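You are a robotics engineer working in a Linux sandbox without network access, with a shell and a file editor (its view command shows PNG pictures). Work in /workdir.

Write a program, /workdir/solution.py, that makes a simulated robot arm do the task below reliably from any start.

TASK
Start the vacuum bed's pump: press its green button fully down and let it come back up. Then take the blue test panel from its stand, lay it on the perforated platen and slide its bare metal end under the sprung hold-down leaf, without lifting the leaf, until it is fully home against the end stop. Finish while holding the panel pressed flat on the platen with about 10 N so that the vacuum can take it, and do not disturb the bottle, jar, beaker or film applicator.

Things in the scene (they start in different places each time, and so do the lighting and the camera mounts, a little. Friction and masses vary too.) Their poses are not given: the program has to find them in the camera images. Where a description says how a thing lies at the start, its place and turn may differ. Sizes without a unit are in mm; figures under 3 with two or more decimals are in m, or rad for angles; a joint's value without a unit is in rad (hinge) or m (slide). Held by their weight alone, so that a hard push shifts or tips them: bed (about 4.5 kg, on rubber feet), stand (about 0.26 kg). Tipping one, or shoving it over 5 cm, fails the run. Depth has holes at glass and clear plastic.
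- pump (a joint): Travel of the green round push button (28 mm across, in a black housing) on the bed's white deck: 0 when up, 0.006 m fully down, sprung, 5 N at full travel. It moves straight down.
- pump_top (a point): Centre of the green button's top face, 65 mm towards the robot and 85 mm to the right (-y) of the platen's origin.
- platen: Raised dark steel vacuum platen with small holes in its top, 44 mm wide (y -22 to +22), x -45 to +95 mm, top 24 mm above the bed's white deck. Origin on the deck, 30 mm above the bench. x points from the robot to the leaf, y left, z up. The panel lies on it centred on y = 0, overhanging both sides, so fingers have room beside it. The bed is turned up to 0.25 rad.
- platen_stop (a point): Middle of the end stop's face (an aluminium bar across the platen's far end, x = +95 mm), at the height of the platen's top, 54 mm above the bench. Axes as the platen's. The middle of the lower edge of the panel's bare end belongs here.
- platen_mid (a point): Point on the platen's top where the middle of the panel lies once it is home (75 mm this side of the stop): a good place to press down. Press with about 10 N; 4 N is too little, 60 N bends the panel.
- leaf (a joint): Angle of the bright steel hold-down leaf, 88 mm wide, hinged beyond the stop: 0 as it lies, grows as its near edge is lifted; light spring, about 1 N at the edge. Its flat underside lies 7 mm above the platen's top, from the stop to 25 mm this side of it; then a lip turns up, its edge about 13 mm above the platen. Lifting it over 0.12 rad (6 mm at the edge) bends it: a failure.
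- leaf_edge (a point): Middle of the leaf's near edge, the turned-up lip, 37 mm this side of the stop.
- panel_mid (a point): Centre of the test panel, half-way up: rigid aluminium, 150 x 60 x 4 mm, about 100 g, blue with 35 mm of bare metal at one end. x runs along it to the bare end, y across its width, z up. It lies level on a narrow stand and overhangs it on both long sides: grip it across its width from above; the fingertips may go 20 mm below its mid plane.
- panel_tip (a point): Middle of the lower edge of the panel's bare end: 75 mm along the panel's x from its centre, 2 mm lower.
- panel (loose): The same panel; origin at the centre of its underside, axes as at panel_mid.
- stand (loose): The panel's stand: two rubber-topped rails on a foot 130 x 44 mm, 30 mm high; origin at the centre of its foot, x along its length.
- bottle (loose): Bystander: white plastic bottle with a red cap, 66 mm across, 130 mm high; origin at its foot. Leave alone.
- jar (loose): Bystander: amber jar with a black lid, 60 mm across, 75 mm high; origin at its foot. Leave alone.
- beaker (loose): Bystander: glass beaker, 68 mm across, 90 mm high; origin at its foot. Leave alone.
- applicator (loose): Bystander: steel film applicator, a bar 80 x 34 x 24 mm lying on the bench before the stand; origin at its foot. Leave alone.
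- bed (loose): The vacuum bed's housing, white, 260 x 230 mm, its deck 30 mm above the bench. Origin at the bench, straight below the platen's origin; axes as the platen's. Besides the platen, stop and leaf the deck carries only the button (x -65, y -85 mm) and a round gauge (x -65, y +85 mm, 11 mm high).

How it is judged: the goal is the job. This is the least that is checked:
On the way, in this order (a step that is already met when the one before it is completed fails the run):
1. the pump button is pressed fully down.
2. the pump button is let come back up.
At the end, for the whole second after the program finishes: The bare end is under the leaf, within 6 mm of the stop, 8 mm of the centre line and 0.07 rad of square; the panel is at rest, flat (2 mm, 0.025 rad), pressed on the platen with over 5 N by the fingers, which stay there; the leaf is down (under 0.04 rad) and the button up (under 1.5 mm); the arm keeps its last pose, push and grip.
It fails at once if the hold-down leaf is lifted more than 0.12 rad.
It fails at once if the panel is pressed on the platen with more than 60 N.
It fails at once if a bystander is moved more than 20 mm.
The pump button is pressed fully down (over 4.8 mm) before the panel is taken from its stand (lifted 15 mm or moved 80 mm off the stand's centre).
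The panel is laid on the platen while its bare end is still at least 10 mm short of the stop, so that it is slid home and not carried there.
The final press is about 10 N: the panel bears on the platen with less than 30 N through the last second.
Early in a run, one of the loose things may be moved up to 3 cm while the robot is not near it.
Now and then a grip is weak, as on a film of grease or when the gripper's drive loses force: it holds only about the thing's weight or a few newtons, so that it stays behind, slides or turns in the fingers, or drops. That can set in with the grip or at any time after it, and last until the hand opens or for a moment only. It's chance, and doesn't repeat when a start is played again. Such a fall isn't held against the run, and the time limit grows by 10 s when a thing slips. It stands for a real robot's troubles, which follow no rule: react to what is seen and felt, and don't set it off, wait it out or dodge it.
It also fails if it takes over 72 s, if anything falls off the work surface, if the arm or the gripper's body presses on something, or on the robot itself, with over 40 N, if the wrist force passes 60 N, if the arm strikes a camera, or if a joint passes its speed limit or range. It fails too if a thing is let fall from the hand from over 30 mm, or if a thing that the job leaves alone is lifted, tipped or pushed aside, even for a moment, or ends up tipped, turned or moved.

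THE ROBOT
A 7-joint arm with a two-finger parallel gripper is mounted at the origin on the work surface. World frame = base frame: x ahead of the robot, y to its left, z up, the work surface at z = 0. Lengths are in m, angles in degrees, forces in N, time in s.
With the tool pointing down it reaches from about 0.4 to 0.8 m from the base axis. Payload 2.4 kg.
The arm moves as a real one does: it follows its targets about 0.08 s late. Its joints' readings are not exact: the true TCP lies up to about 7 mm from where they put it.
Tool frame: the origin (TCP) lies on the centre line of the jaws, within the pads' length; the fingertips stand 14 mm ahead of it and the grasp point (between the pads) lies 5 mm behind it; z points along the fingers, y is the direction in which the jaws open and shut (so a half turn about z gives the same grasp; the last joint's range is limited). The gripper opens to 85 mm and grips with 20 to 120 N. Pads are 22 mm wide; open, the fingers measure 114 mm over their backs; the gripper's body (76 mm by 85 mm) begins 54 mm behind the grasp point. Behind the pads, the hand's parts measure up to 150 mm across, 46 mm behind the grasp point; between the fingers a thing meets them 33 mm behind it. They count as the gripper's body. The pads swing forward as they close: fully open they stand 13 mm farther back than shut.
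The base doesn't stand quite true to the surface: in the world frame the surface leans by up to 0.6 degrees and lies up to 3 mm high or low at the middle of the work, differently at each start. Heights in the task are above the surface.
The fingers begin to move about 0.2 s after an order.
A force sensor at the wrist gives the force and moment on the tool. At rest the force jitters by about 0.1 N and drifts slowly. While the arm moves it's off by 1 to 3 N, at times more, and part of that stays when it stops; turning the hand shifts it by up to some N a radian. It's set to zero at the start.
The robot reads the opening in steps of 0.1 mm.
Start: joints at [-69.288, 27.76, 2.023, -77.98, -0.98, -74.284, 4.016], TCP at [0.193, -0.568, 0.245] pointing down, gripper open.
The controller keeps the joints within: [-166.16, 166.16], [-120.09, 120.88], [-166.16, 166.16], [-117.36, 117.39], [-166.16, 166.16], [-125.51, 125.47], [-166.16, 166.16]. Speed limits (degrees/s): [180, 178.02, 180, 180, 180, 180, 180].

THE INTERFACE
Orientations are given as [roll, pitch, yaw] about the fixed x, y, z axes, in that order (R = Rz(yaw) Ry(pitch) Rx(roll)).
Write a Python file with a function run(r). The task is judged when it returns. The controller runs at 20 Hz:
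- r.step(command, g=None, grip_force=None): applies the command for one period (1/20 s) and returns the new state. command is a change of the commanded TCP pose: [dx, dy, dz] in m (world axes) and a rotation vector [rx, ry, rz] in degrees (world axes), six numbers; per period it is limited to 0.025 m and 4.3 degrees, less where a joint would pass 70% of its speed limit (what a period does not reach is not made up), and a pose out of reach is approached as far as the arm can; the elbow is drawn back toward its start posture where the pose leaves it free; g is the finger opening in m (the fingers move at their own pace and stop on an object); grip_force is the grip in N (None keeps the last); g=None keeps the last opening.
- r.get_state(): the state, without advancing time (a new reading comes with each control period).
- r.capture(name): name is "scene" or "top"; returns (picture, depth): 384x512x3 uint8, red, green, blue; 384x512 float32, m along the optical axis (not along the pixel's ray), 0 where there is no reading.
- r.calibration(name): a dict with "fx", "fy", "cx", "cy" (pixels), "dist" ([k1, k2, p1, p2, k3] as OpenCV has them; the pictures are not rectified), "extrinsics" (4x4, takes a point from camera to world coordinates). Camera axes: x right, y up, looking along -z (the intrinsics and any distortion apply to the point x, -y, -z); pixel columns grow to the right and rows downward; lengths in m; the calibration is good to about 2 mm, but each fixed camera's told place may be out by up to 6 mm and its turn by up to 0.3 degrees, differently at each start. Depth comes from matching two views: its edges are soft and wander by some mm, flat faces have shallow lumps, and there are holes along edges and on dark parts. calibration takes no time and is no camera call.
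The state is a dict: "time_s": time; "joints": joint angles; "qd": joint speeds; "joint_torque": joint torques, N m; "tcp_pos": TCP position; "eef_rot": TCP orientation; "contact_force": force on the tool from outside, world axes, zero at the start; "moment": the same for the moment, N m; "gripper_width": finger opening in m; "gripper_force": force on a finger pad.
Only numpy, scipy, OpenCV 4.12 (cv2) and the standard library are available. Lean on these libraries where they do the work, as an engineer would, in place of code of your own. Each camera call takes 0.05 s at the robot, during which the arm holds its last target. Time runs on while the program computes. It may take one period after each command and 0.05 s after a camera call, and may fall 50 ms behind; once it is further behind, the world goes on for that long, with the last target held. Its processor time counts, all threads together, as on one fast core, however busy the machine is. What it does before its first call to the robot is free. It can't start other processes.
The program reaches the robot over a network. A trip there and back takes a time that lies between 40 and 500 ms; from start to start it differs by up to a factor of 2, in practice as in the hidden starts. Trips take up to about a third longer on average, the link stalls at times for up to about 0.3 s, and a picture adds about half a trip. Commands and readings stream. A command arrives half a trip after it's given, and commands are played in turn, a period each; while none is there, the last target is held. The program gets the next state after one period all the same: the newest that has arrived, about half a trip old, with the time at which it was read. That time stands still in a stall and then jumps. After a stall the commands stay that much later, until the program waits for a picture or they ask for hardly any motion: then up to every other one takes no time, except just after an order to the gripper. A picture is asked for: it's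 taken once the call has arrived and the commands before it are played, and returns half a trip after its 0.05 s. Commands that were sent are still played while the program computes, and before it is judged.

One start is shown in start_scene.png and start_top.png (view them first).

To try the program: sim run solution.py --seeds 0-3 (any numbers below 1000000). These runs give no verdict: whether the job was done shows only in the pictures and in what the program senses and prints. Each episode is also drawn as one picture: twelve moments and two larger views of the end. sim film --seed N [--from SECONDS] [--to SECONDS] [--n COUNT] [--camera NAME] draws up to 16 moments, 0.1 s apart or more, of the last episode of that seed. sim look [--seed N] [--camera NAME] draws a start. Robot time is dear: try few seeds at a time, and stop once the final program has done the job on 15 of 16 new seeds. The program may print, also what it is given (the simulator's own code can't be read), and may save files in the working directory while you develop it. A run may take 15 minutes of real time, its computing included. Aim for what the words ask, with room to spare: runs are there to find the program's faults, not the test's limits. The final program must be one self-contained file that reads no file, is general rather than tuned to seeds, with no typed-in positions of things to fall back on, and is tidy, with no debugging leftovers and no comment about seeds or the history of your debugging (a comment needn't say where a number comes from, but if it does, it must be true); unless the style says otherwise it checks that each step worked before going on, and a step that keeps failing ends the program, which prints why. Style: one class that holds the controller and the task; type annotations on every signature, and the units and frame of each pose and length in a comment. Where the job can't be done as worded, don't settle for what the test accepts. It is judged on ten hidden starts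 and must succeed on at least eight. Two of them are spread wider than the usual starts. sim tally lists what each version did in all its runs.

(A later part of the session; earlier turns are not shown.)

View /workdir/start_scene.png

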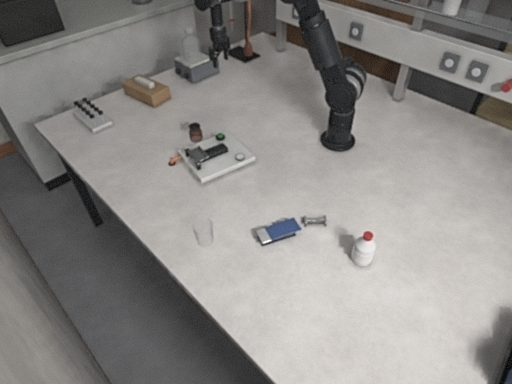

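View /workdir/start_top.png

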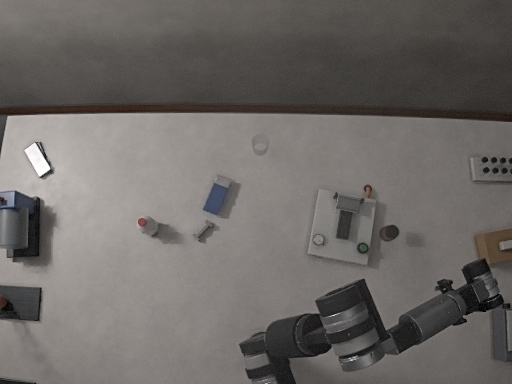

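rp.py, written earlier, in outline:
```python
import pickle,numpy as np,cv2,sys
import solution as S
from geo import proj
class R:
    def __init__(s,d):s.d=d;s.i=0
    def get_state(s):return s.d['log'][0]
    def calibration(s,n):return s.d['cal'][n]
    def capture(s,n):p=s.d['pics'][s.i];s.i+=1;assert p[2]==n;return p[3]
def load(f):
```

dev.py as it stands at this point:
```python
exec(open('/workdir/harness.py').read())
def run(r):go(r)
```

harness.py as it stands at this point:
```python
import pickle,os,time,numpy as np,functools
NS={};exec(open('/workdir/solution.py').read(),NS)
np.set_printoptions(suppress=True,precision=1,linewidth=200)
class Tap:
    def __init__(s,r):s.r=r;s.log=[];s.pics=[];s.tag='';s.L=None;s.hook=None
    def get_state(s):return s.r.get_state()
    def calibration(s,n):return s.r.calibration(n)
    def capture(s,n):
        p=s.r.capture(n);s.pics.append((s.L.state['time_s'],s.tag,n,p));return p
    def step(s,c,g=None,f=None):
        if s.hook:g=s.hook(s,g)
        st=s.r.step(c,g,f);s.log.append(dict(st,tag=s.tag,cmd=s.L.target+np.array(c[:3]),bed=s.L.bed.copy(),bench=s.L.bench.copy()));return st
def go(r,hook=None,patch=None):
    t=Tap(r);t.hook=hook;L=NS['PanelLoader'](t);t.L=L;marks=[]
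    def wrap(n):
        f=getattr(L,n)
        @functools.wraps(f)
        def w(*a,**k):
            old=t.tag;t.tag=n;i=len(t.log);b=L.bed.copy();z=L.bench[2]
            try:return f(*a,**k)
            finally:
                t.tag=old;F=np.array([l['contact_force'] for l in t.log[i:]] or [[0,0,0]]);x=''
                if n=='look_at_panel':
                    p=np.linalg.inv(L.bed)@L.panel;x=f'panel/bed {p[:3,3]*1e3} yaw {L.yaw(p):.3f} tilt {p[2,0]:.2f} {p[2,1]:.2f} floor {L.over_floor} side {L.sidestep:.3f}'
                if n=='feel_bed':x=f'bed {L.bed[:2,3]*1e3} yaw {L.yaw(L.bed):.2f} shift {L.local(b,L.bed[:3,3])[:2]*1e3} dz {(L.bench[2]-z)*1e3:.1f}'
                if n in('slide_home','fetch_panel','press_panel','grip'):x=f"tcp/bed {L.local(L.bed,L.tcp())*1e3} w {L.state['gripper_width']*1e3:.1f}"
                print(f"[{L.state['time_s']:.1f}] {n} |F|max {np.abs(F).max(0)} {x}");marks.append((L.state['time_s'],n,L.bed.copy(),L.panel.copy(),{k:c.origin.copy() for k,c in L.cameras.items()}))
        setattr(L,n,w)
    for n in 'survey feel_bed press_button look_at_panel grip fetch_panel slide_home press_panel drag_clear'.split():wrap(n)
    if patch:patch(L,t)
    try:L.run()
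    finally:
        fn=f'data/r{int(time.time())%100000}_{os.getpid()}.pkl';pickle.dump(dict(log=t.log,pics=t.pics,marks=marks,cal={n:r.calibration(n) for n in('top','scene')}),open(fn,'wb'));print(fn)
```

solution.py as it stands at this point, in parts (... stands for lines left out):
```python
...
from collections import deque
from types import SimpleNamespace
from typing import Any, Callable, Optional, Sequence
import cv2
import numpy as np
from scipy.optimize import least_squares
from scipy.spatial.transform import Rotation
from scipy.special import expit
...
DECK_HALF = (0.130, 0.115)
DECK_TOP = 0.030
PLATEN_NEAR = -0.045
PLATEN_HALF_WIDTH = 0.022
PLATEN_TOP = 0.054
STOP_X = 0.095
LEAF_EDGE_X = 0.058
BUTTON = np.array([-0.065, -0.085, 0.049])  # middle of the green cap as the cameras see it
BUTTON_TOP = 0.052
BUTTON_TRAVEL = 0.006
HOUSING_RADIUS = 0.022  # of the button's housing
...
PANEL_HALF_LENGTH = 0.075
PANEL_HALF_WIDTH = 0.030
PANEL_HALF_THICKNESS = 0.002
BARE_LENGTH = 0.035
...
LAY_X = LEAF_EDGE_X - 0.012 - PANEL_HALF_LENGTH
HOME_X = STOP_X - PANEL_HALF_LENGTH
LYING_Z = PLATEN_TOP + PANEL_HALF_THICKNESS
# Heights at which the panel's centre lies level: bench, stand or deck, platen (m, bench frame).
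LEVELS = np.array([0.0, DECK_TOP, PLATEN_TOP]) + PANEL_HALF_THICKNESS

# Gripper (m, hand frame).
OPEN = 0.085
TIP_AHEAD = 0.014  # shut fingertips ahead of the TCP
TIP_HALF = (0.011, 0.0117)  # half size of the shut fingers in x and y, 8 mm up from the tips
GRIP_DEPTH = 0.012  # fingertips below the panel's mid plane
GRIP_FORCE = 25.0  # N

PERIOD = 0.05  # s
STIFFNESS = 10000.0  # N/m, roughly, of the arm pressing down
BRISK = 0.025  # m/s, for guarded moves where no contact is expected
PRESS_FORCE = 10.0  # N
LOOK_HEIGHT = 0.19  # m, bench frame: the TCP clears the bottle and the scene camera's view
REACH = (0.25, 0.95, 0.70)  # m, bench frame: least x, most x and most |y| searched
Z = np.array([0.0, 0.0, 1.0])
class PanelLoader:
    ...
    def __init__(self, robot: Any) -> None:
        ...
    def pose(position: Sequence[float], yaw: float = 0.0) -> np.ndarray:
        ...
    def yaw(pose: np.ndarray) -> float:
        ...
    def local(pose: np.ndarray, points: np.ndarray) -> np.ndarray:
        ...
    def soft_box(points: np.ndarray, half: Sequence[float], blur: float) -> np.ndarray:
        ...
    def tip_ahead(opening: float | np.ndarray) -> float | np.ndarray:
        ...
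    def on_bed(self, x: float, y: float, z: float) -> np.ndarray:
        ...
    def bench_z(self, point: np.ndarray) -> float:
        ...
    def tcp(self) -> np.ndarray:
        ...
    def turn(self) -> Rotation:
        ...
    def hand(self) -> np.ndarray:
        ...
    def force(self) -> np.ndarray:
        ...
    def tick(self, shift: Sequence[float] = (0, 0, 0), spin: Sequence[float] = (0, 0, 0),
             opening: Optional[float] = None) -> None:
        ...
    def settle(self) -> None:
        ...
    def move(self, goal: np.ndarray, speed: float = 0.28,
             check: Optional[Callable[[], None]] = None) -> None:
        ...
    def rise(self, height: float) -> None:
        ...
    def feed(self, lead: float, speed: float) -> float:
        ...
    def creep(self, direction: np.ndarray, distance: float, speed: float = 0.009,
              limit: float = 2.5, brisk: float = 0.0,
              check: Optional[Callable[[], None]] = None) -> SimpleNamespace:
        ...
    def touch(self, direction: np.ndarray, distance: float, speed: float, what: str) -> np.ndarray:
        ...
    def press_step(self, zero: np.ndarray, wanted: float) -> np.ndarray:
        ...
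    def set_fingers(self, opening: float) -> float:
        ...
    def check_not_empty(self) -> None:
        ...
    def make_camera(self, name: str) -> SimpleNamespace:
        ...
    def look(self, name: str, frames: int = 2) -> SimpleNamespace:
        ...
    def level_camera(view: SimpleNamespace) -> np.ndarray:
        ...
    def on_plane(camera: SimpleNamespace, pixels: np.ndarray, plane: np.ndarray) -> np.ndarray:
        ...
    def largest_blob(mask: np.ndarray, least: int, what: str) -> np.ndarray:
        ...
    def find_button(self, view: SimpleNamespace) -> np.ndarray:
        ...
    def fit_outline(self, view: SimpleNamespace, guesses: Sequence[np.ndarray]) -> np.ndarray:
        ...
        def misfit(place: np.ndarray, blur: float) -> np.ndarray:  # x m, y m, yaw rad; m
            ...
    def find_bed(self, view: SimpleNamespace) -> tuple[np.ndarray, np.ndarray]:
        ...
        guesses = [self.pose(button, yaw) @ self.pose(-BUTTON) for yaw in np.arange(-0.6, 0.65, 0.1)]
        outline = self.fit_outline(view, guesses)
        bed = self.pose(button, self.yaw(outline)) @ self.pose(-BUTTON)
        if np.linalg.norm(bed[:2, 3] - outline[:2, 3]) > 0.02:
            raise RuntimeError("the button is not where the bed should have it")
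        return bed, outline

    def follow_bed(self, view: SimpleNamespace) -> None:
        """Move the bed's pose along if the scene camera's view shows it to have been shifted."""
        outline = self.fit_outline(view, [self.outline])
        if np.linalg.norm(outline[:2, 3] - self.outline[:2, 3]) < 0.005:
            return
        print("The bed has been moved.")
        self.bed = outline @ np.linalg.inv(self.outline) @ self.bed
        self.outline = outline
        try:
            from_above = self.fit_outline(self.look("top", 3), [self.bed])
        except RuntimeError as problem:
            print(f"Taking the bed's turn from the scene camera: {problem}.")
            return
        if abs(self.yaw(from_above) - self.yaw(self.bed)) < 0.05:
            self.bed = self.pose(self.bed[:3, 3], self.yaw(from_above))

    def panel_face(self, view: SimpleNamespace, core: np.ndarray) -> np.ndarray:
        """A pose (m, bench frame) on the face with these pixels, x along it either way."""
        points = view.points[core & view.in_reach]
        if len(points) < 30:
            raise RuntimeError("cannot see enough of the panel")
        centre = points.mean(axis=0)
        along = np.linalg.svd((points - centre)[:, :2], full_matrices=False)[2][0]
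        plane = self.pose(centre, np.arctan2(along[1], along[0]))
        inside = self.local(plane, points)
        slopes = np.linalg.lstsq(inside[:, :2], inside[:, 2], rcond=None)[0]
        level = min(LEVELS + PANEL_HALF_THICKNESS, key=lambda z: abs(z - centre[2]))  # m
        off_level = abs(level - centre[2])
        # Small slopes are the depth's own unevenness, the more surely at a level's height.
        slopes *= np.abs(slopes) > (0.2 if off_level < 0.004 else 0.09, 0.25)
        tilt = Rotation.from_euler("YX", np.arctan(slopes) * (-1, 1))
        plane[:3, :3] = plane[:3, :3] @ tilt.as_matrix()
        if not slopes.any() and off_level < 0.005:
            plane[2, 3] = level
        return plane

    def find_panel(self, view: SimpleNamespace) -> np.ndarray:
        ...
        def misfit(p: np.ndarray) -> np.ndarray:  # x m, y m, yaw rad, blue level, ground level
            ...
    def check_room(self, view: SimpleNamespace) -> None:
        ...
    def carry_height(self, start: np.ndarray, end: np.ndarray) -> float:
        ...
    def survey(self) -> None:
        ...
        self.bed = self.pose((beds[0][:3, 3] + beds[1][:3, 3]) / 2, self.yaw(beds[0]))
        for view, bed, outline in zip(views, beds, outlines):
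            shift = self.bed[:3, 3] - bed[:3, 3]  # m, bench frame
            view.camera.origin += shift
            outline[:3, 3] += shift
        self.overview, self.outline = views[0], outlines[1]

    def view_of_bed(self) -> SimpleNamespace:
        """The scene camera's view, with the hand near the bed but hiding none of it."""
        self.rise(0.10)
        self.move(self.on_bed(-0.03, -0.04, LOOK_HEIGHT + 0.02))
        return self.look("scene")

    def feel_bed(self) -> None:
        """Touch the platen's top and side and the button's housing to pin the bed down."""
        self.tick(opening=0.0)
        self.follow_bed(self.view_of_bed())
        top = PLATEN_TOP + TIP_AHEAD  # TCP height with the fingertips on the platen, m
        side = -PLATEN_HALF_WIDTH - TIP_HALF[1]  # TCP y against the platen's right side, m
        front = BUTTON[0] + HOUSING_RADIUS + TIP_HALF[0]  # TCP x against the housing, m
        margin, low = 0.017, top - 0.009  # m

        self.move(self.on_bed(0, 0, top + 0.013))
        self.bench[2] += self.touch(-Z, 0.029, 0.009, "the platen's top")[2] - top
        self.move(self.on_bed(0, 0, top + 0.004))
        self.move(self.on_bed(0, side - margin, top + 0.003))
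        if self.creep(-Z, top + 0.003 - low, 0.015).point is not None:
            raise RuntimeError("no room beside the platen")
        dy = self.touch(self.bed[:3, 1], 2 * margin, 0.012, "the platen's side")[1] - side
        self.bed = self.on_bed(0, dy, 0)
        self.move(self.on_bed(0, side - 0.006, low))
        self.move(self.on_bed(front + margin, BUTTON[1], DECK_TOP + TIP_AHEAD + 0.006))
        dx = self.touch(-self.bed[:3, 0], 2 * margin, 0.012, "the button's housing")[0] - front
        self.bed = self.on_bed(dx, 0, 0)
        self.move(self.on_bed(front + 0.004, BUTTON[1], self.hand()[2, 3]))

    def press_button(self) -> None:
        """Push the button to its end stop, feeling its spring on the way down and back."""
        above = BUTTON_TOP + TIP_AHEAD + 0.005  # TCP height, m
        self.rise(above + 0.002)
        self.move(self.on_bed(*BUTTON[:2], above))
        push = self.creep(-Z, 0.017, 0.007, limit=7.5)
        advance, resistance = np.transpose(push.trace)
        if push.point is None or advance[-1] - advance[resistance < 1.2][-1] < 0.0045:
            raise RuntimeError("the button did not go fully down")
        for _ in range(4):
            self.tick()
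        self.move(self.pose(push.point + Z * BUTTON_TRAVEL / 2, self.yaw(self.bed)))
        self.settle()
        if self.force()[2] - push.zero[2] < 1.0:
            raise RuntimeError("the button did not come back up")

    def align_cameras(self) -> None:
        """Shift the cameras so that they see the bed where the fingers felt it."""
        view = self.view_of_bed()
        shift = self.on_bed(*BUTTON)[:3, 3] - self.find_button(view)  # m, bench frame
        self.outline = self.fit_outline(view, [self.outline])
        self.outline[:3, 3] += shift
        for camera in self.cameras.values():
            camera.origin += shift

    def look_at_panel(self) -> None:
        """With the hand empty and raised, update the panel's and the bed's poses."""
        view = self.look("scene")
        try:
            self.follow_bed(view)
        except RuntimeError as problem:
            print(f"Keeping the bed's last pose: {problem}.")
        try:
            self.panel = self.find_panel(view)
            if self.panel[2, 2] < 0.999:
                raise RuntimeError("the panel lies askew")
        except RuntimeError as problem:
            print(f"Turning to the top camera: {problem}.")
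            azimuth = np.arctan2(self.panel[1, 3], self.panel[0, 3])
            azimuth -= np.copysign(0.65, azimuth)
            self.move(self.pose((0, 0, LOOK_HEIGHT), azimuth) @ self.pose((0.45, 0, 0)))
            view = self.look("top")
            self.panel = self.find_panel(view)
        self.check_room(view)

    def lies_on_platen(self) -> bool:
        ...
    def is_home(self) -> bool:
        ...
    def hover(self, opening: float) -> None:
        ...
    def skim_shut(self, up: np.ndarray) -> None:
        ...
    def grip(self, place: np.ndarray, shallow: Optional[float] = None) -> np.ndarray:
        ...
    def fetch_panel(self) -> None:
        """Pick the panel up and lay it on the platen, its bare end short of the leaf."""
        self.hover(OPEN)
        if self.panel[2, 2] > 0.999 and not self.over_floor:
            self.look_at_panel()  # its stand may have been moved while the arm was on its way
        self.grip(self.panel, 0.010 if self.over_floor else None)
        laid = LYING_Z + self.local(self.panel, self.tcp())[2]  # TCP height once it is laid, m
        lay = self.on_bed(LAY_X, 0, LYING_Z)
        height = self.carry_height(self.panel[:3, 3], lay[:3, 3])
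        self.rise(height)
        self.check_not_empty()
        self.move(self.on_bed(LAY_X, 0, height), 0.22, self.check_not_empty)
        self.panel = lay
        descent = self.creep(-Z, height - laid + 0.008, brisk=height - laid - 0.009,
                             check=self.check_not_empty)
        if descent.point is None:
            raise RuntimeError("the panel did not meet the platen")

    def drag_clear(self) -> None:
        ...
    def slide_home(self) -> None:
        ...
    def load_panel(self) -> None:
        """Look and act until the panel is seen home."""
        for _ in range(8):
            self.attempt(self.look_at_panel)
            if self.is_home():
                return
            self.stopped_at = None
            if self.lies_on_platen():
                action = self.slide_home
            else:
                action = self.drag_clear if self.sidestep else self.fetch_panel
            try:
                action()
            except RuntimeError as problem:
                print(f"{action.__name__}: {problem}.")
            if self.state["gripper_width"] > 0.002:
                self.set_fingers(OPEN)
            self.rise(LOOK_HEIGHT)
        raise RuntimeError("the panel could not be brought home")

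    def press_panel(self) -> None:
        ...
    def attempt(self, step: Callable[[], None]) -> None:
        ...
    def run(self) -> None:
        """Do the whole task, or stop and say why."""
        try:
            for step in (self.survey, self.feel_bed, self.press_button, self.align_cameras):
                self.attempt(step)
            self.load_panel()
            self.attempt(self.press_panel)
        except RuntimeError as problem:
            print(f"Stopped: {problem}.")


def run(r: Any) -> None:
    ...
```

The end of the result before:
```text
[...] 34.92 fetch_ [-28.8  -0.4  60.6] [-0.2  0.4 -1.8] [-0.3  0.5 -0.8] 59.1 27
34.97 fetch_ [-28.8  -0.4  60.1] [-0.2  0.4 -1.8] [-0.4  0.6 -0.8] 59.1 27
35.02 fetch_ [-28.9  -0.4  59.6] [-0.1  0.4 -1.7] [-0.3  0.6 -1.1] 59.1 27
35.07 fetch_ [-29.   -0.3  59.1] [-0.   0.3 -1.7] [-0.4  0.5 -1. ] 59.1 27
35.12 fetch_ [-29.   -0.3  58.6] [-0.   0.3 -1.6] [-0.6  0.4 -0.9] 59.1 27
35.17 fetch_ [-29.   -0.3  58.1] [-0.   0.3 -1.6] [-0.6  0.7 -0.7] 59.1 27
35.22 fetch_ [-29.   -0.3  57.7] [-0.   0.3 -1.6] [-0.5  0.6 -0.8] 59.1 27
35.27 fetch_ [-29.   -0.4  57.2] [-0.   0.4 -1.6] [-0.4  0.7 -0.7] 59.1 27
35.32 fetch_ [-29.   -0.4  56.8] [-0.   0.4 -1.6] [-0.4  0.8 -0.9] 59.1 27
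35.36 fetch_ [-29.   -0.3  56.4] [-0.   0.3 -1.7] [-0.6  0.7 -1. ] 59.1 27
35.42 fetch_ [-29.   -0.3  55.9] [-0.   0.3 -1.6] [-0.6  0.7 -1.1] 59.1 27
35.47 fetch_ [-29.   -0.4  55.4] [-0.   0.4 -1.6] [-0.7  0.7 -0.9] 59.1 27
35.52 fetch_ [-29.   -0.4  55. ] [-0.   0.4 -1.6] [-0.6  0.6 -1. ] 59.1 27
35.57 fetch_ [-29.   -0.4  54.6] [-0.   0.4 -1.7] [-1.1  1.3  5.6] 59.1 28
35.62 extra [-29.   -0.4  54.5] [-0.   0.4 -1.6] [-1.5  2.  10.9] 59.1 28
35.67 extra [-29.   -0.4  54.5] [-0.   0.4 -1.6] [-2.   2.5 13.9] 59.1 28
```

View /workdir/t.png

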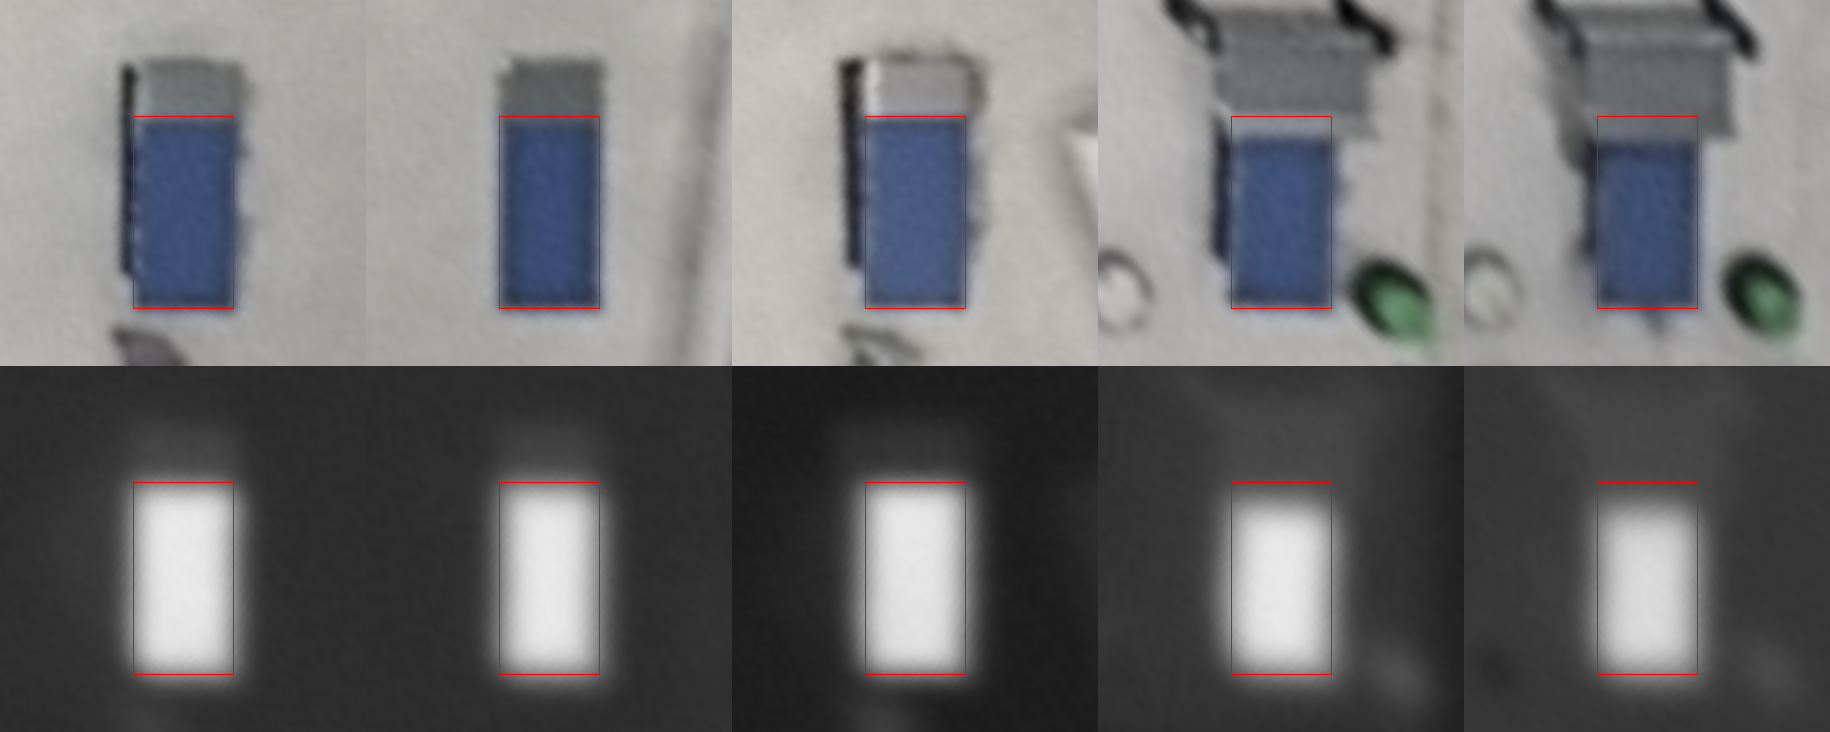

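```bash
cd /workdir; python3 - <<'E'
import pickle,numpy as np,glob
np.set_printoptions(suppress=True,precision=2,linewidth=200)
d=pickle.load(open(glob.glob('data/r19002*')[0],'rb'))
for l in d['log'][::25]:print(round(l['time_s'],1),l['tag'],l['tcp_pos']*1e3,l['eef_rot'],l['joints'],l['gripper_width'])
for m in d['marks']:print(m[0],m[1],m[2][:2,3]*1e3,m[3][:3,3]*1e3,m[4]['scene']*1e3,m[4]['top']*1e3)
print(d['cal'])
E
cat > v8.py <<'E'
from rp import *
import glob
for f in sorted(glob.glob('data/r*.pkl'))[1:]:
    d,r,L=load(f);ms=[m for m in d['marks'] if m[1]=='look_at_panel']
    if not ms:continue
    m=ms[0];print(f,'bed',m[2][:2,3]*1e3,end=' ');r.i=0
    for n in('top','scene'):
        L.cameras[n].origin=m[4][n];v=L.look(n);print(n,L.find_panel(v)[:2,3]*1e3-m[3][:2,3]*1e3,'shift',(m[4][n]-d['cal'][n]['extrinsics'][:3,3])[:2]*1e3,end=' ')
    print()
E
python3 v8.py
```

```text
0.7 feel_bed [ 193.24 -568.    245.25] [-179.99    0.01  -71.21] [-69.29  27.76   2.03 -77.98  -0.97 -74.28   4.02] 0.085384
1.9 feel_bed [ 371.4  -361.9   203.66] [-179.98   -0.05  -24.34] [-49.38  18.18  11.18 -98.09  -3.82 -64.06 -12.7 ] 0.0
3.5 feel_bed [ 455.04 -262.12   83.76] [-179.82    0.21   -6.84] [ -33.72   27.98    9.7  -103.53   -5.85  -49.24  -14.42] 0.0
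4.7 feel_bed [ 460.02 -261.99   73.24] [179.99  -0.    -6.84] [ -30.06   29.85    5.4  -102.4    -3.62  -47.91  -16.07] 0.0
6.0 feel_bed [ 460.08 -262.03   63.75] [179.98   0.01  -6.83] [ -27.85   31.23    2.53 -101.99   -1.83  -46.83  -17.58] 0.0
7.2 feel_bed [ 465.79 -211.93   67.33] [179.99  -0.02  -6.89] [ -21.06   29.55    0.57 -104.42   -0.4   -46.01  -13.36] 0.0
8.5 feel_bed [ 465.51 -211.56   55.03] [-179.99    0.03   -6.82] [ -20.02   30.98   -0.74 -104.49    0.54  -44.58  -14.19] 0.0
9.7 feel_bed [ 464.48 -225.01   55.1 ] [-179.91    0.04   -6.79] [ -20.95   31.6    -1.49 -103.44    1.22  -45.04  -16.25] -0.0
11.0 feel_bed [ 410.14 -239.63   55.29] [179.96  -0.07  -6.81] [ -23.23   28.13   -3.65 -109.88    2.55  -41.99  -21.5 ] 0.0
12.2 feel_bed [ 416.52 -253.64   55.16] [179.97   0.    -6.9 ] [ -24.31   29.4    -3.79 -107.71    2.69  -42.97  -22.64] 0.0
13.5 extra [ 421.17 -252.66   57.46] [-179.96    0.07   -6.7 ] [ -24.06   29.51   -3.7  -107.01    2.66  -43.64  -22.47] 0.0
14.7 extra [ 451.06 -342.51   53.28] [179.98  -0.05  -6.78] [-32.36  36.65  -1.94 -94.64   1.55 -48.69 -28.12] 0.0
16.0 extra [ 442.93 -341.84   45.32] [179.99  -0.01  -6.82] [-32.91  36.66  -1.71 -96.11   1.39 -47.25 -28.37] 0.0
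17.2 press_button [ 444.3  -341.81   69.32] [179.94  -0.13  -6.66] [-32.97  34.56  -1.52 -95.41   1.14 -49.89 -28.26] 0.0
18.5 press_button [ 406.23 -338.05   63.08] [179.94  -0.06  -6.85] [ -34.12   32.2    -2.54 -100.96    1.83  -46.8   -30.64] 0.0
19.7 press_button [ 405.82 -337.84   54.84] [179.96  -0.01  -6.83] [ -34.18   32.93   -2.47 -101.25    1.83  -45.83  -30.66] -0.0
21.0 extra [ 406.43 -337.84   94.97] [-179.99   -0.17   -6.87] [-34.11  29.39  -2.59 -99.84   1.77 -50.67 -30.58] 0.0
22.9 fetch_panel [ 428.51 -239.47  185.76] [179.98   0.09  -7.19] [ -23.43   18.44   -2.14 -100.97    0.72  -60.68  -18.58] 0.040768
24.1 fetch_panel [518.26 141.81 188.14] [179.97   0.08  -7.44] [ 13.7   22.02   6.87 -95.06  -2.87 -63.17  28.85] 0.08496799999999999
25.7 grip [516.57 148.75  40.21] [179.92   0.09  -7.59] [  17.35   34.1     3.2  -101.33   -2.59  -44.76   29.46] 0.08496799999999999
26.9 grip [517.34 149.3   27.75] [179.99   0.01  -7.59] [  18.76   35.68    1.34 -101.05   -1.15  -43.3    28.31] 0.08496799999999999
28.2 fetch_panel [518.28 149.54  98.37] [-179.93   -0.17   -7.6 ] [ 19.7   29.64   0.06 -98.52  -0.06 -51.66  27.43] 0.059696
29.4 fetch_panel [ 512.83 -119.69   95.81] [179.97   0.14  -7.15] [ -6.74  29.47  -3.5  -99.68   2.16 -51.05  -3.97] 0.074568
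30.7 extra [ 452.71 -255.55  170.39] [-179.98   -0.14   -6.92] [-22.    23.25  -4.8  -96.81   2.26 -59.91 -20.59] 0.0
32.3 drag_clear [514.81 -98.   185.73] [-179.98   -0.03   -2.51] [ -7.09  21.78   0.06 -96.07   0.   -62.12  -4.49] 0.0
33.5 drag_clear [514.74 -91.36  30.7 ] [179.98  -0.08  -2.66] [  -5.68   34.37   -0.81 -103.22    0.66  -42.33   -4.14] 0.0
34.8 drag_clear [514.76 -91.33  19.15] [179.99  -0.    -2.66] [  -5.26   35.69   -1.37 -103.2     1.21  -41.12   -4.59] 0.0
36.0 drag_clear [517.   -83.88  14.88] [179.89  -0.22  -2.64] [  -3.99   36.22   -1.88 -103.18    1.56  -40.4    -4.01] -0.0
37.3 drag_clear [517.42 -63.62  15.07] [179.92  -0.11  -2.63] [  -1.53   36.11   -2.2  -103.41    1.88  -40.4    -2.07] -0.0
38.5 extra [515.87 -50.88 130.35] [-179.9     0.02   -2.72] [  0.4   25.64  -2.99 -99.68   1.71 -54.74  -0.53] 0.0
40.1 grip [517.09 -62.3  187.26] [179.98  -0.01   1.67] [ -1.2   21.83  -2.44 -95.94   1.01 -62.24  -5.56] 0.08496799999999999
41.4 grip [517.28 -61.65  35.28] [-179.98   -0.01    1.73] [  -1.42   34.07   -2.12 -103.02    1.77  -42.93   -6.18] 0.08496799999999999
42.6 grip [516.87 -62.22   8.46] [179.99   0.03   1.66] [  -1.42   36.79   -2.2  -103.48    2.04  -39.8    -6.38] 0.08496799999999999
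43.9 grip [517.65 -61.65   5.33] [-179.95   -0.12    1.66] [  -1.32   37.14   -2.3  -103.48    2.28  -39.3    -6.54] 0.076752
45.1 grip [522.44 -60.61  14.92] [-179.96   -0.72    1.74] [  -1.11   36.31   -2.43 -103.05    2.4   -39.97   -6.59] 0.000312
0.0 survey [ 479.94 -264.33] [0. 0. 0.] [1174.58  723.44 1052.83] [ 224.09   35.43 1551.4 ]
13.2333 feel_bed [ 480.51 -260.77] [0. 0. 0.] [1174.58  723.44 1052.83] [ 224.09   35.43 1551.4 ]
20.3833 press_button [ 480.51 -260.77] [0. 0. 0.] [1174.58  723.44 1052.83] [ 224.09   35.43 1551.4 ]
21.6833 look_at_panel [ 480.51 -260.77] [517.79 149.4   32.  ] [1199.09  716.96 1052.83] [ 248.59   28.95 1551.4 ]
24.125 look_at_panel [ 480.51 -260.77] [517.48 149.37  32.  ] [1199.09  716.96 1052.83] [ 248.59   28.95 1551.4 ]
27.4417 grip [ 480.51 -260.77] [517.48 149.37  32.  ] [1199.09  716.96 1052.83] [ 248.59   28.95 1551.4 ]
30.0417 fetch_panel [ 480.51 -260.77] [517.48 149.37  32.  ] [1199.09  716.96 1052.83] [ 248.59   28.95 1551.4 ]
30.7417 look_at_panel [ 480.51 -260.77] [514.4  -99.29   2.  ] [1199.09  716.96 1052.83] [ 248.59   28.95 1551.4 ]
37.7083 drag_clear [ 480.51 -260.77] [514.4  -99.29   2.  ] [1199.09  716.96 1052.83] [ 248.59   28.95 1551.4 ]
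38.6583 look_at_panel [ 480.51 -260.77] [517.16 -62.11   2.  ] [1199.09  716.96 1052.83] [ 248.59   28.95 1551.4 ]
45.15 grip [ 480.51 -260.77] [517.16 -62.11   2.  ] [1199.09  716.96 1052.83] [ 248.59   28.95 1551.4 ]
45.15 fetch_panel [ 480.51 -260.77] [517.16 -62.11   2.  ] [1199.09  716.96 1052.83] [ 248.59   28.95 1551.4 ]
{'top': {'fx': 408.2551970732534, 'fy': 408.2551970732534, 'cx': 253.98272627390332, 'cy': 197.66750827735922, 'dist': array([-0.15,  0.  ,  0.  ,  0.  ,  0.  ]), 'extrinsics': array([[-0.08,  0.97, -0.22,  0.22],
       [-1.  , -0.08,  0.01,  0.04],
       [-0.01,  0.22,  0.98,  1.55],
       [ 0.  ,  0.  ,  0.  ,  1.  ]])}, 'scene': {'fx': 369.7215520146174, 'fy': 369.7215520146174, 'cx': 256.83871975933823, 'cy': 192.65688257635523, 'dist': array([-0.01,  0.  ,  0.  ,  0.  ,  0.  ]), 'extrinsics': array([[-0.77, -0.45,  0.45,  1.18],
       [ 0.64, -0.57,  0.52,  0.72],
       [ 0.02,  0.69,  0.73,  1.06],
       [ 0.  ,  0.  ,  0.  ,  1.  ]])}}
data/r17622_15646.pkl bed [ 496.8 -123.6] top [0.5 1.4] shift [-2.5 11. ] scene [-0.1  0. ] shift [-5.1  2.9] 
data/r17628_15644.pkl bed [546.9 202.1] top [-2.1  1.8] shift [-10.4   6.5] scene [-0.1 -0. ] shift [-3.1 -2.5] 
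data/r17630_15639.pkl bed [564.1 108.4] top [-1. -1.] shift [-6.4  4.3] scene [-1.3 -0.1] shift [4.7 2.9] 
data/r17685_15642.pkl bed [ 447.6 -177.8] top [2.4 5.2] shift [ 3.5 -5.5] scene [-0.  -0.1] shift [-6.6 -2.8] 
data/r17900_22060.pkl bed [ 447.5 -177.6] top [4.  4.7] shift [ 5.9 -6.1] scene [-0.  -0.1] shift [-5.7 -3. ] 
data/r18026_25122.pkl bed [509. 264.] top [ 0.4 -3.2] shift [1.6 6.5] scene [ 0.2 -0.1] shift [-11.2  -0.2] 
data/r18136_26989.pkl bed [ 447.4 -177.2] top [2.5 5.2] shift [ 5.3 -5.7] scene [ 0.  -0.1] shift [-4.8 -3.1] 
data/r18346_29769.pkl bed [509. 264.] top [ 0.3 -3.3] shift [1.5 6.4] scene [ 0.1 -0.2] shift [-11.2  -0.2] 
data/r18562_31931.pkl bed [509.  263.9] top [ 0.3 -3.1] shift [1.  6.9] scene [ 0.1 -0. ] shift [-11.8   0.2] 
data/r18874_4532.pkl bed [437.9 315.7] top [-1.7 -1.4] shift [-7.   8.4] scene [-0.3 -0.1] shift [-12.1   3.3] 
data/r18885_4531.pkl bed [ 421.6 -149.8] top [0.1 4.3] shift [0.9 5.4] scene [-0.2  0.1] shift [ 4.5 -7. ] 
data/r19002_8300.pkl bed [ 480.5 -260.8] top [2.8 0.9] shift [27.5 -6.1] scene [-0.3  0. ] shift [21.5 -6.8] 
data/r19261_12054.pkl bed [ 504.  -171.2] top [ 2.6 -4. ] shift [-2.3  0.1] scene [-0.3 -0.1] shift [ 3.3 -0.8]
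```

```bash
cd /workdir; python3 - <<'E'
s=open('solution.py').read()
def rep(a,b):
    global s
    assert s.count(a)==1,a
    s=s.replace(a,b)
def between(a,b,new):
    global s
    assert s.count(a)==1 and s.count(b)==1,(a,b)
    s=s[:s.index(a)]+new+s[s.index(b):]
between("    def follow_bed(","    def panel_face(",'''    def follow_bed(self, view: SimpleNamespace, least: float = 0.0035) -> bool:
        """If the scene camera shows the bed shifted by at least so much (m), move its pose too."""
        try:
            outline = self.fit_outline(view, [self.outline])
        except RuntimeError as problem:
            print(f"Keeping the bed's last pose: {problem}.")
            return False
        shift = np.linalg.norm(outline[:2, 3] - self.outline[:2, 3])  # m
        if shift < least:
            return False
        print(f"The bed has been moved by {shift * 1e3:.0f} mm.")
        self.bed = outline @ np.linalg.inv(self.outline) @ self.bed
        self.outline = outline
        try:
            yaw = self.yaw(self.fit_outline(self.look("top", 3), [self.bed]))  # truer from above
            if abs(yaw - self.yaw(self.bed)) < 0.05:
                self.bed = self.pose(self.bed[:3, 3], yaw)
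        except RuntimeError as problem:
            print(f"Taking the bed's turn from the scene camera: {problem}.")
        return True

    def shift_cameras(self, shift: np.ndarray) -> None:
        """Correct the cameras, and the bed that they placed, by a shift (m, bench frame)."""
        self.bed[:3, 3] += shift
        self.outline[:3, 3] += shift
        for camera in self.cameras.values():
            camera.origin += shift

''')
between("    def view_of_bed(","    def press_button(",'''    def feel_bed(self) -> None:
        """Touch the platen's top and side and the button's housing to correct the cameras."""
        top = PLATEN_TOP + TIP_AHEAD  # TCP height with the fingertips on the platen, m
        side = -PLATEN_HALF_WIDTH - TIP_HALF[1]  # TCP y against the platen's right side, m
        front = BUTTON[0] + HOUSING_RADIUS + TIP_HALF[0]  # TCP x against the housing, m
        margin, low = 0.017, top - 0.009  # m
        self.tick(opening=0.0)
        self.rise(0.10)
        self.move(self.on_bed(0, 0, LOOK_HEIGHT))
        self.follow_bed(self.look("scene"))

        self.move(self.on_bed(0, 0, top + 0.013))
        if self.follow_bed(self.look("scene"), HALF_HIDDEN_SHIFT):
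            raise RuntimeError("the bed was moved as the hand came down")
        self.bench[2] += self.touch(-Z, 0.029, 0.009, "the platen's top")[2] - top
        self.move(self.on_bed(0, 0, top + 0.004))

        self.move(self.on_bed(0, side - margin, top + 0.003))
        if self.creep(-Z, top + 0.003 - low, 0.015).point is not None:
            raise RuntimeError("no room beside the platen")
        dy = self.touch(self.bed[:3, 1], 2 * margin, 0.012, "the platen's side")[1] - side
        self.shift_cameras(dy * self.bed[:3, 1])
        self.move(self.on_bed(0, side - 0.006, low))

        self.move(self.on_bed(front + margin, BUTTON[1], DECK_TOP + TIP_AHEAD + 0.006))
        dx = self.touch(-self.bed[:3, 0], 2 * margin, 0.012, "the button's housing")[0] - front
        self.shift_cameras(dx * self.bed[:3, 0])
        self.move(self.on_bed(front + 0.004, BUTTON[1], self.hand()[2, 3]))

''')
between("    def align_cameras(","    def look_at_panel(","")
rep('''        try:
            self.follow_bed(view)
        except RuntimeError as problem:
            print(f"Keeping the bed's last pose: {problem}.")
        try:
            self.panel''','''        self.follow_bed(view)
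        try:
            self.panel''')
rep("self.press_button, self.align_cameras)","self.press_button)")
rep('''            self.attempt(self.look_at_panel)
''','''            self.rise(LOOK_HEIGHT)
            self.attempt(self.look_at_panel)
''')
rep('''                self.set_fingers(OPEN)
            self.rise(LOOK_HEIGHT)
''','''                self.set_fingers(OPEN)
''')
rep('''        lay = self.on_bed(LAY_X, 0, LYING_Z)
        height = self.carry_height(self.panel[:3, 3], lay[:3, 3])
''','''        height = self.carry_height(self.panel[:3, 3], self.on_bed(LAY_X, 0, 0)[:3, 3])
''')
rep('''        self.panel = lay
''','''        if self.follow_bed(self.look("scene"), HALF_HIDDEN_SHIFT):
            self.move(self.on_bed(LAY_X, 0, height), 0.22, self.check_not_empty)
        self.panel = self.on_bed(LAY_X, 0, LYING_Z)
''')
rep("REACH = (","HALF_HIDDEN_SHIFT = 0.008  # m: least shift of the bed believed while the hand hides part of it\nREACH = (")
rep("TIP_HALF = (0.011, 0.0117)","TIP_HALF = (0.011, 0.012)")
open('solution.py','w').write(s)
h=open('harness.py').read()
h=h.replace("    if patch:patch(L,t)\n","""    fb=L.follow_bed;fo=L.fit_outline;res=[]
    def fit(v,g):
        o=fo(v,g)
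        if v.camera is L.cameras['scene'] and len(g)==1:res.append(round(float(np.linalg.norm(o[:2,3]-g[0][:2,3]))*1e3,1))
        return o
    L.fit_outline=fit
    if patch:patch(L,t)
""").replace("print(fn)","print(fn,'outline',res,'cam',(L.cameras['scene'].origin-r.calibration('scene')['extrinsics'][:3,3])[:2]*1e3)")
open('harness.py','w').write(h)
E
sim run dev.py --seeds 5; sim run dev.py --seeds 10-12
```

```text
seed 5: ran (44.83 s, 0.05 s of it while the program computed)
  peaks (forces smoothed over 0.04 s; joint_speed as a share of its limit): {'wrist_N': 18.78, 'joint_speed': 0.27}
  printed:
    [0.0] survey |F|max [0 0 0] 
    [13.3] feel_bed |F|max [ 6.4  5.5 12.8] bed [ 481.8 -261.4] yaw -0.12 shift [1.5 3.2] dz -1.4
    [17.3] press_button |F|max [ 4.5  3.4 17. ] 
    The bed has been moved by 27 mm.
    [18.2] look_at_panel |F|max [0 0 0] panel/bed [ -7.7 411.7  32. ] yaw -0.024 tilt 0.00 0.00 floor False side 0.000
    [20.9] look_at_panel |F|max [0 0 0] panel/bed [ -7.7 411.8  32. ] yaw -0.020 tilt 0.00 0.00 floor False side 0.000
    [24.2] grip |F|max [2.2 1.1 8.6] tcp/bed [ -7.2 412.   29.4] w 59.2
    [30.0] fetch_panel |F|max [2.2 1.7 9.9] tcp/bed [-29.   -0.   53.2] w 59.2
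    [31.4] look_at_panel |F|max [0 0 0] panel/bed [-31.4  -1.9  56. ] yaw 0.013 tilt 0.00 0.00 floor False side 0.000
    [35.2] grip |F|max [ 1.   1.5 10.3] tcp/bed [-31.4  -0.1  52.9] w 59.2
    [38.1] slide_home |F|max [ 8.2  2.3 10.3] tcp/bed [18.7  0.5 53. ] w 59.1
    [39.6] look_at_panel |F|max [0 0 0] panel/bed [19.2 -1.4 56. ] yaw 0.022 tilt 0.00 0.00 floor False side 0.000
    The panel is home and pressed with 9.2 N.
    [43.5] press_panel |F|max [2.6 1.4 9.3] tcp/bed [20.   0.  71.9] w 0.0
    data/r19480_14530.pkl outline [1.0, 1.0, 27.1, 0.7, 0.9, 1.0, 1.0] cam [-1.1  2.6]
seed 5 drawn, picture: /workdir/pics/film_34_5.png
1 run
seed 10: ran (53.09 s, 0.11 s of it while the program computed)
  peaks (forces smoothed over 0.04 s; joint_speed as a share of its limit): {'wrist_N': 21.94, 'joint_speed': 0.24}
  printed:
    [0.0] survey |F|max [0 0 0] 
    The bed has been moved by 21 mm.
    [16.3] feel_bed |F|max [ 8.7  6.3 15.7] bed [504.3 116.5] yaw -0.18 shift [  7.6 -19.8] dz -0.7
    [20.1] press_button |F|max [ 4.8  2.  22. ] 
    [20.9] look_at_panel |F|max [0 0 0] panel/bed [  56.3 -406.4   32. ] yaw -0.015 tilt 0.00 0.00 floor False side 0.000
    [22.8] look_at_panel |F|max [0 0 0] panel/bed [  53.8 -405.9   32. ] yaw -0.015 tilt 0.00 0.00 floor False side 0.000
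    [26.2] grip |F|max [0.9 1.5 4.1] tcp/bed [  53.6 -406.1   28.4] w 59.2
    [32.2] fetch_panel |F|max [1.1 1.8 6.1] tcp/bed [-29.   -0.   51.9] w 59.1
    [33.8] look_at_panel |F|max [0 0 0] panel/bed [-24.2  -0.8  56. ] yaw 0.003 tilt 0.00 0.00 floor False side 0.000
    [37.3] grip |F|max [ 0.5  1.8 12.3] tcp/bed [-24.3  -0.   53. ] w 59.2
    [40.8] slide_home |F|max [ 6.6  1.8 12.3] tcp/bed [29.6 -0.1 52.3] w 59.1
    [42.3] look_at_panel |F|max [0 0 0] panel/bed [21.3 -1.6 56. ] yaw -0.001 tilt 0.00 0.00 floor False side 0.000
    [45.9] grip |F|max [ 0.9  1.4 10.5] tcp/bed [21.2 -0.  52.9] w 59.2
    [46.3] slide_home |F|max [ 6.9  1.4 10.5] tcp/bed [21.4 -0.1 53. ] w 59.2
    [47.8] look_at_panel |F|max [0 0 0] panel/bed [21.5 -1.6 56. ] yaw -0.001 tilt 0.00 0.00 floor False side 0.000
    The panel is home and pressed with 10.0 N.
    [51.7] press_panel |F|max [ 2.5  1.7 10.5] tcp/bed [20.1 -0.1 71.9] w 0.0
    data/r19610_15966.pkl outline [20.8, 0.4, 1.2, 0.6, 0.2, 0.2, 0.5, 0.3] cam [-4.1 -4.7]
seed 11: ran (47.23 s, 0.06 s of it while the program computed)
  peaks (forces smoothed over 0.04 s; joint_speed as a share of its limit): {'wrist_N': 21.21, 'joint_speed': 0.21}
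  printed:
    [0.0] survey |F|max [0 0 0] 
    The bed has been moved by 27 mm.
    [16.2] feel_bed |F|max [ 7.6  5.7 16.2] bed [556.5 134.4] yaw -0.23 shift [-13.1  28. ] dz -4.7
    [20.2] press_button |F|max [ 4.3  1.7 21.6] 
    [21.0] look_at_panel |F|max [0 0 0] panel/bed [ 133.5 -293.4   32. ] yaw -0.306 tilt 0.00 0.00 floor False side 0.000
    [22.8] look_at_panel |F|max [0 0 0] panel/bed [ 133.4 -293.3   32. ] yaw -0.306 tilt 0.00 0.00 floor False side 0.000
    [26.3] grip |F|max [ 2.1  1.  11.3] tcp/bed [ 133.3 -293.3   29.1] w 59.1
    [31.9] fetch_panel |F|max [ 2.1  2.3 11.3] tcp/bed [-29.   -0.1  53.7] w 59.1
    [33.4] look_at_panel |F|max [0 0 0] panel/bed [-28.4  -1.9  56. ] yaw 0.011 tilt 0.00 0.00 floor False side 0.000
    [37.1] grip |F|max [ 4.3  1.1 12.2] tcp/bed [-28.5  -0.1  53.6] w 59.2
    [40.0] slide_home |F|max [ 7.2  1.5 12.2] tcp/bed [20.4 -0.1 53.7] w 59.1
    [41.5] look_at_panel |F|max [0 0 0] panel/bed [21.4 -2.3 56. ] yaw -0.017 tilt 0.00 0.00 floor False side 0.000
    The panel is home and pressed with 10.0 N.
    [45.8] press_panel |F|max [ 2.5  0.8 10.3] tcp/bed [20.  0. 72.] w 0.0
    data/r19584_15967.pkl outline [26.7, 0.2, 0.8, 0.0, 0.2, 0.1, 0.3] cam [-1.3  4.2]
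seed 12: ran (45.44 s, 0.17 s of it while the program computed)
  peaks (forces smoothed over 0.04 s; joint_speed as a share of its limit): {'wrist_N': 16.2, 'joint_speed': 0.28}
  printed:
    [0.0] survey |F|max [0 0 0] 
    The bed has been moved by 9 mm.
    [14.9] feel_bed |F|max [ 7.4  5.7 12.5] bed [ 547.9 -193.3] yaw -0.17 shift [-14.7   7.9] dz 3.8
    [18.9] press_button |F|max [ 2.1  3.6 16.6] 
    The bed has been moved by 8 mm.
    [19.8] look_at_panel |F|max [0 0 0] panel/bed [-131.5  285.8   32. ] yaw -0.098 tilt 0.00 0.00 floor False side 0.000
    [22.3] look_at_panel |F|max [0 0 0] panel/bed [-131.5  285.5   32. ] yaw -0.108 tilt 0.00 0.00 floor False side 0.000
    [25.6] grip |F|max [2.3 3.8 9.4] tcp/bed [-131.   285.3   30.2] w 59.2
    [29.8] fetch_panel |F|max [ 2.3  3.8 12.6] tcp/bed [-28.7  -0.7  64.9] w 57.4
    [31.3] look_at_panel |F|max [0 0 0] panel/bed [-33.2  -0.3  56. ] yaw -0.009 tilt 0.00 0.00 floor False side 0.000
    [35.0] grip |F|max [ 0.7  0.9 10.1] tcp/bed [-33.1  -0.4  53.8] w 59.2
    [37.7] slide_home |F|max [ 7.4  1.9 10.1] tcp/bed [17.6 -0.4 53.7] w 59.1
    [39.2] look_at_panel |F|max [0 0 0] panel/bed [18.6  1.  56. ] yaw 0.023 tilt 0.00 0.00 floor False side 0.000
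    The panel is home and pressed with 10.4 N.
    [44.0] press_panel |F|max [ 2.9  1.8 10.9] tcp/bed [20.2 -0.4 71.8] w 0.0
    data/r19580_15970.pkl outline [9.0, 8.0, 7.9, 0.5, 0.4, 1.0, 0.7] cam [-5.9  4.9]
seed 10 drawn, picture: /workdir/pics/film_37_10.png
seed 11 drawn, picture: /workdir/pics/film_37_11.png
seed 12 drawn, picture: /workdir/pics/film_37_12.png
3 run
```

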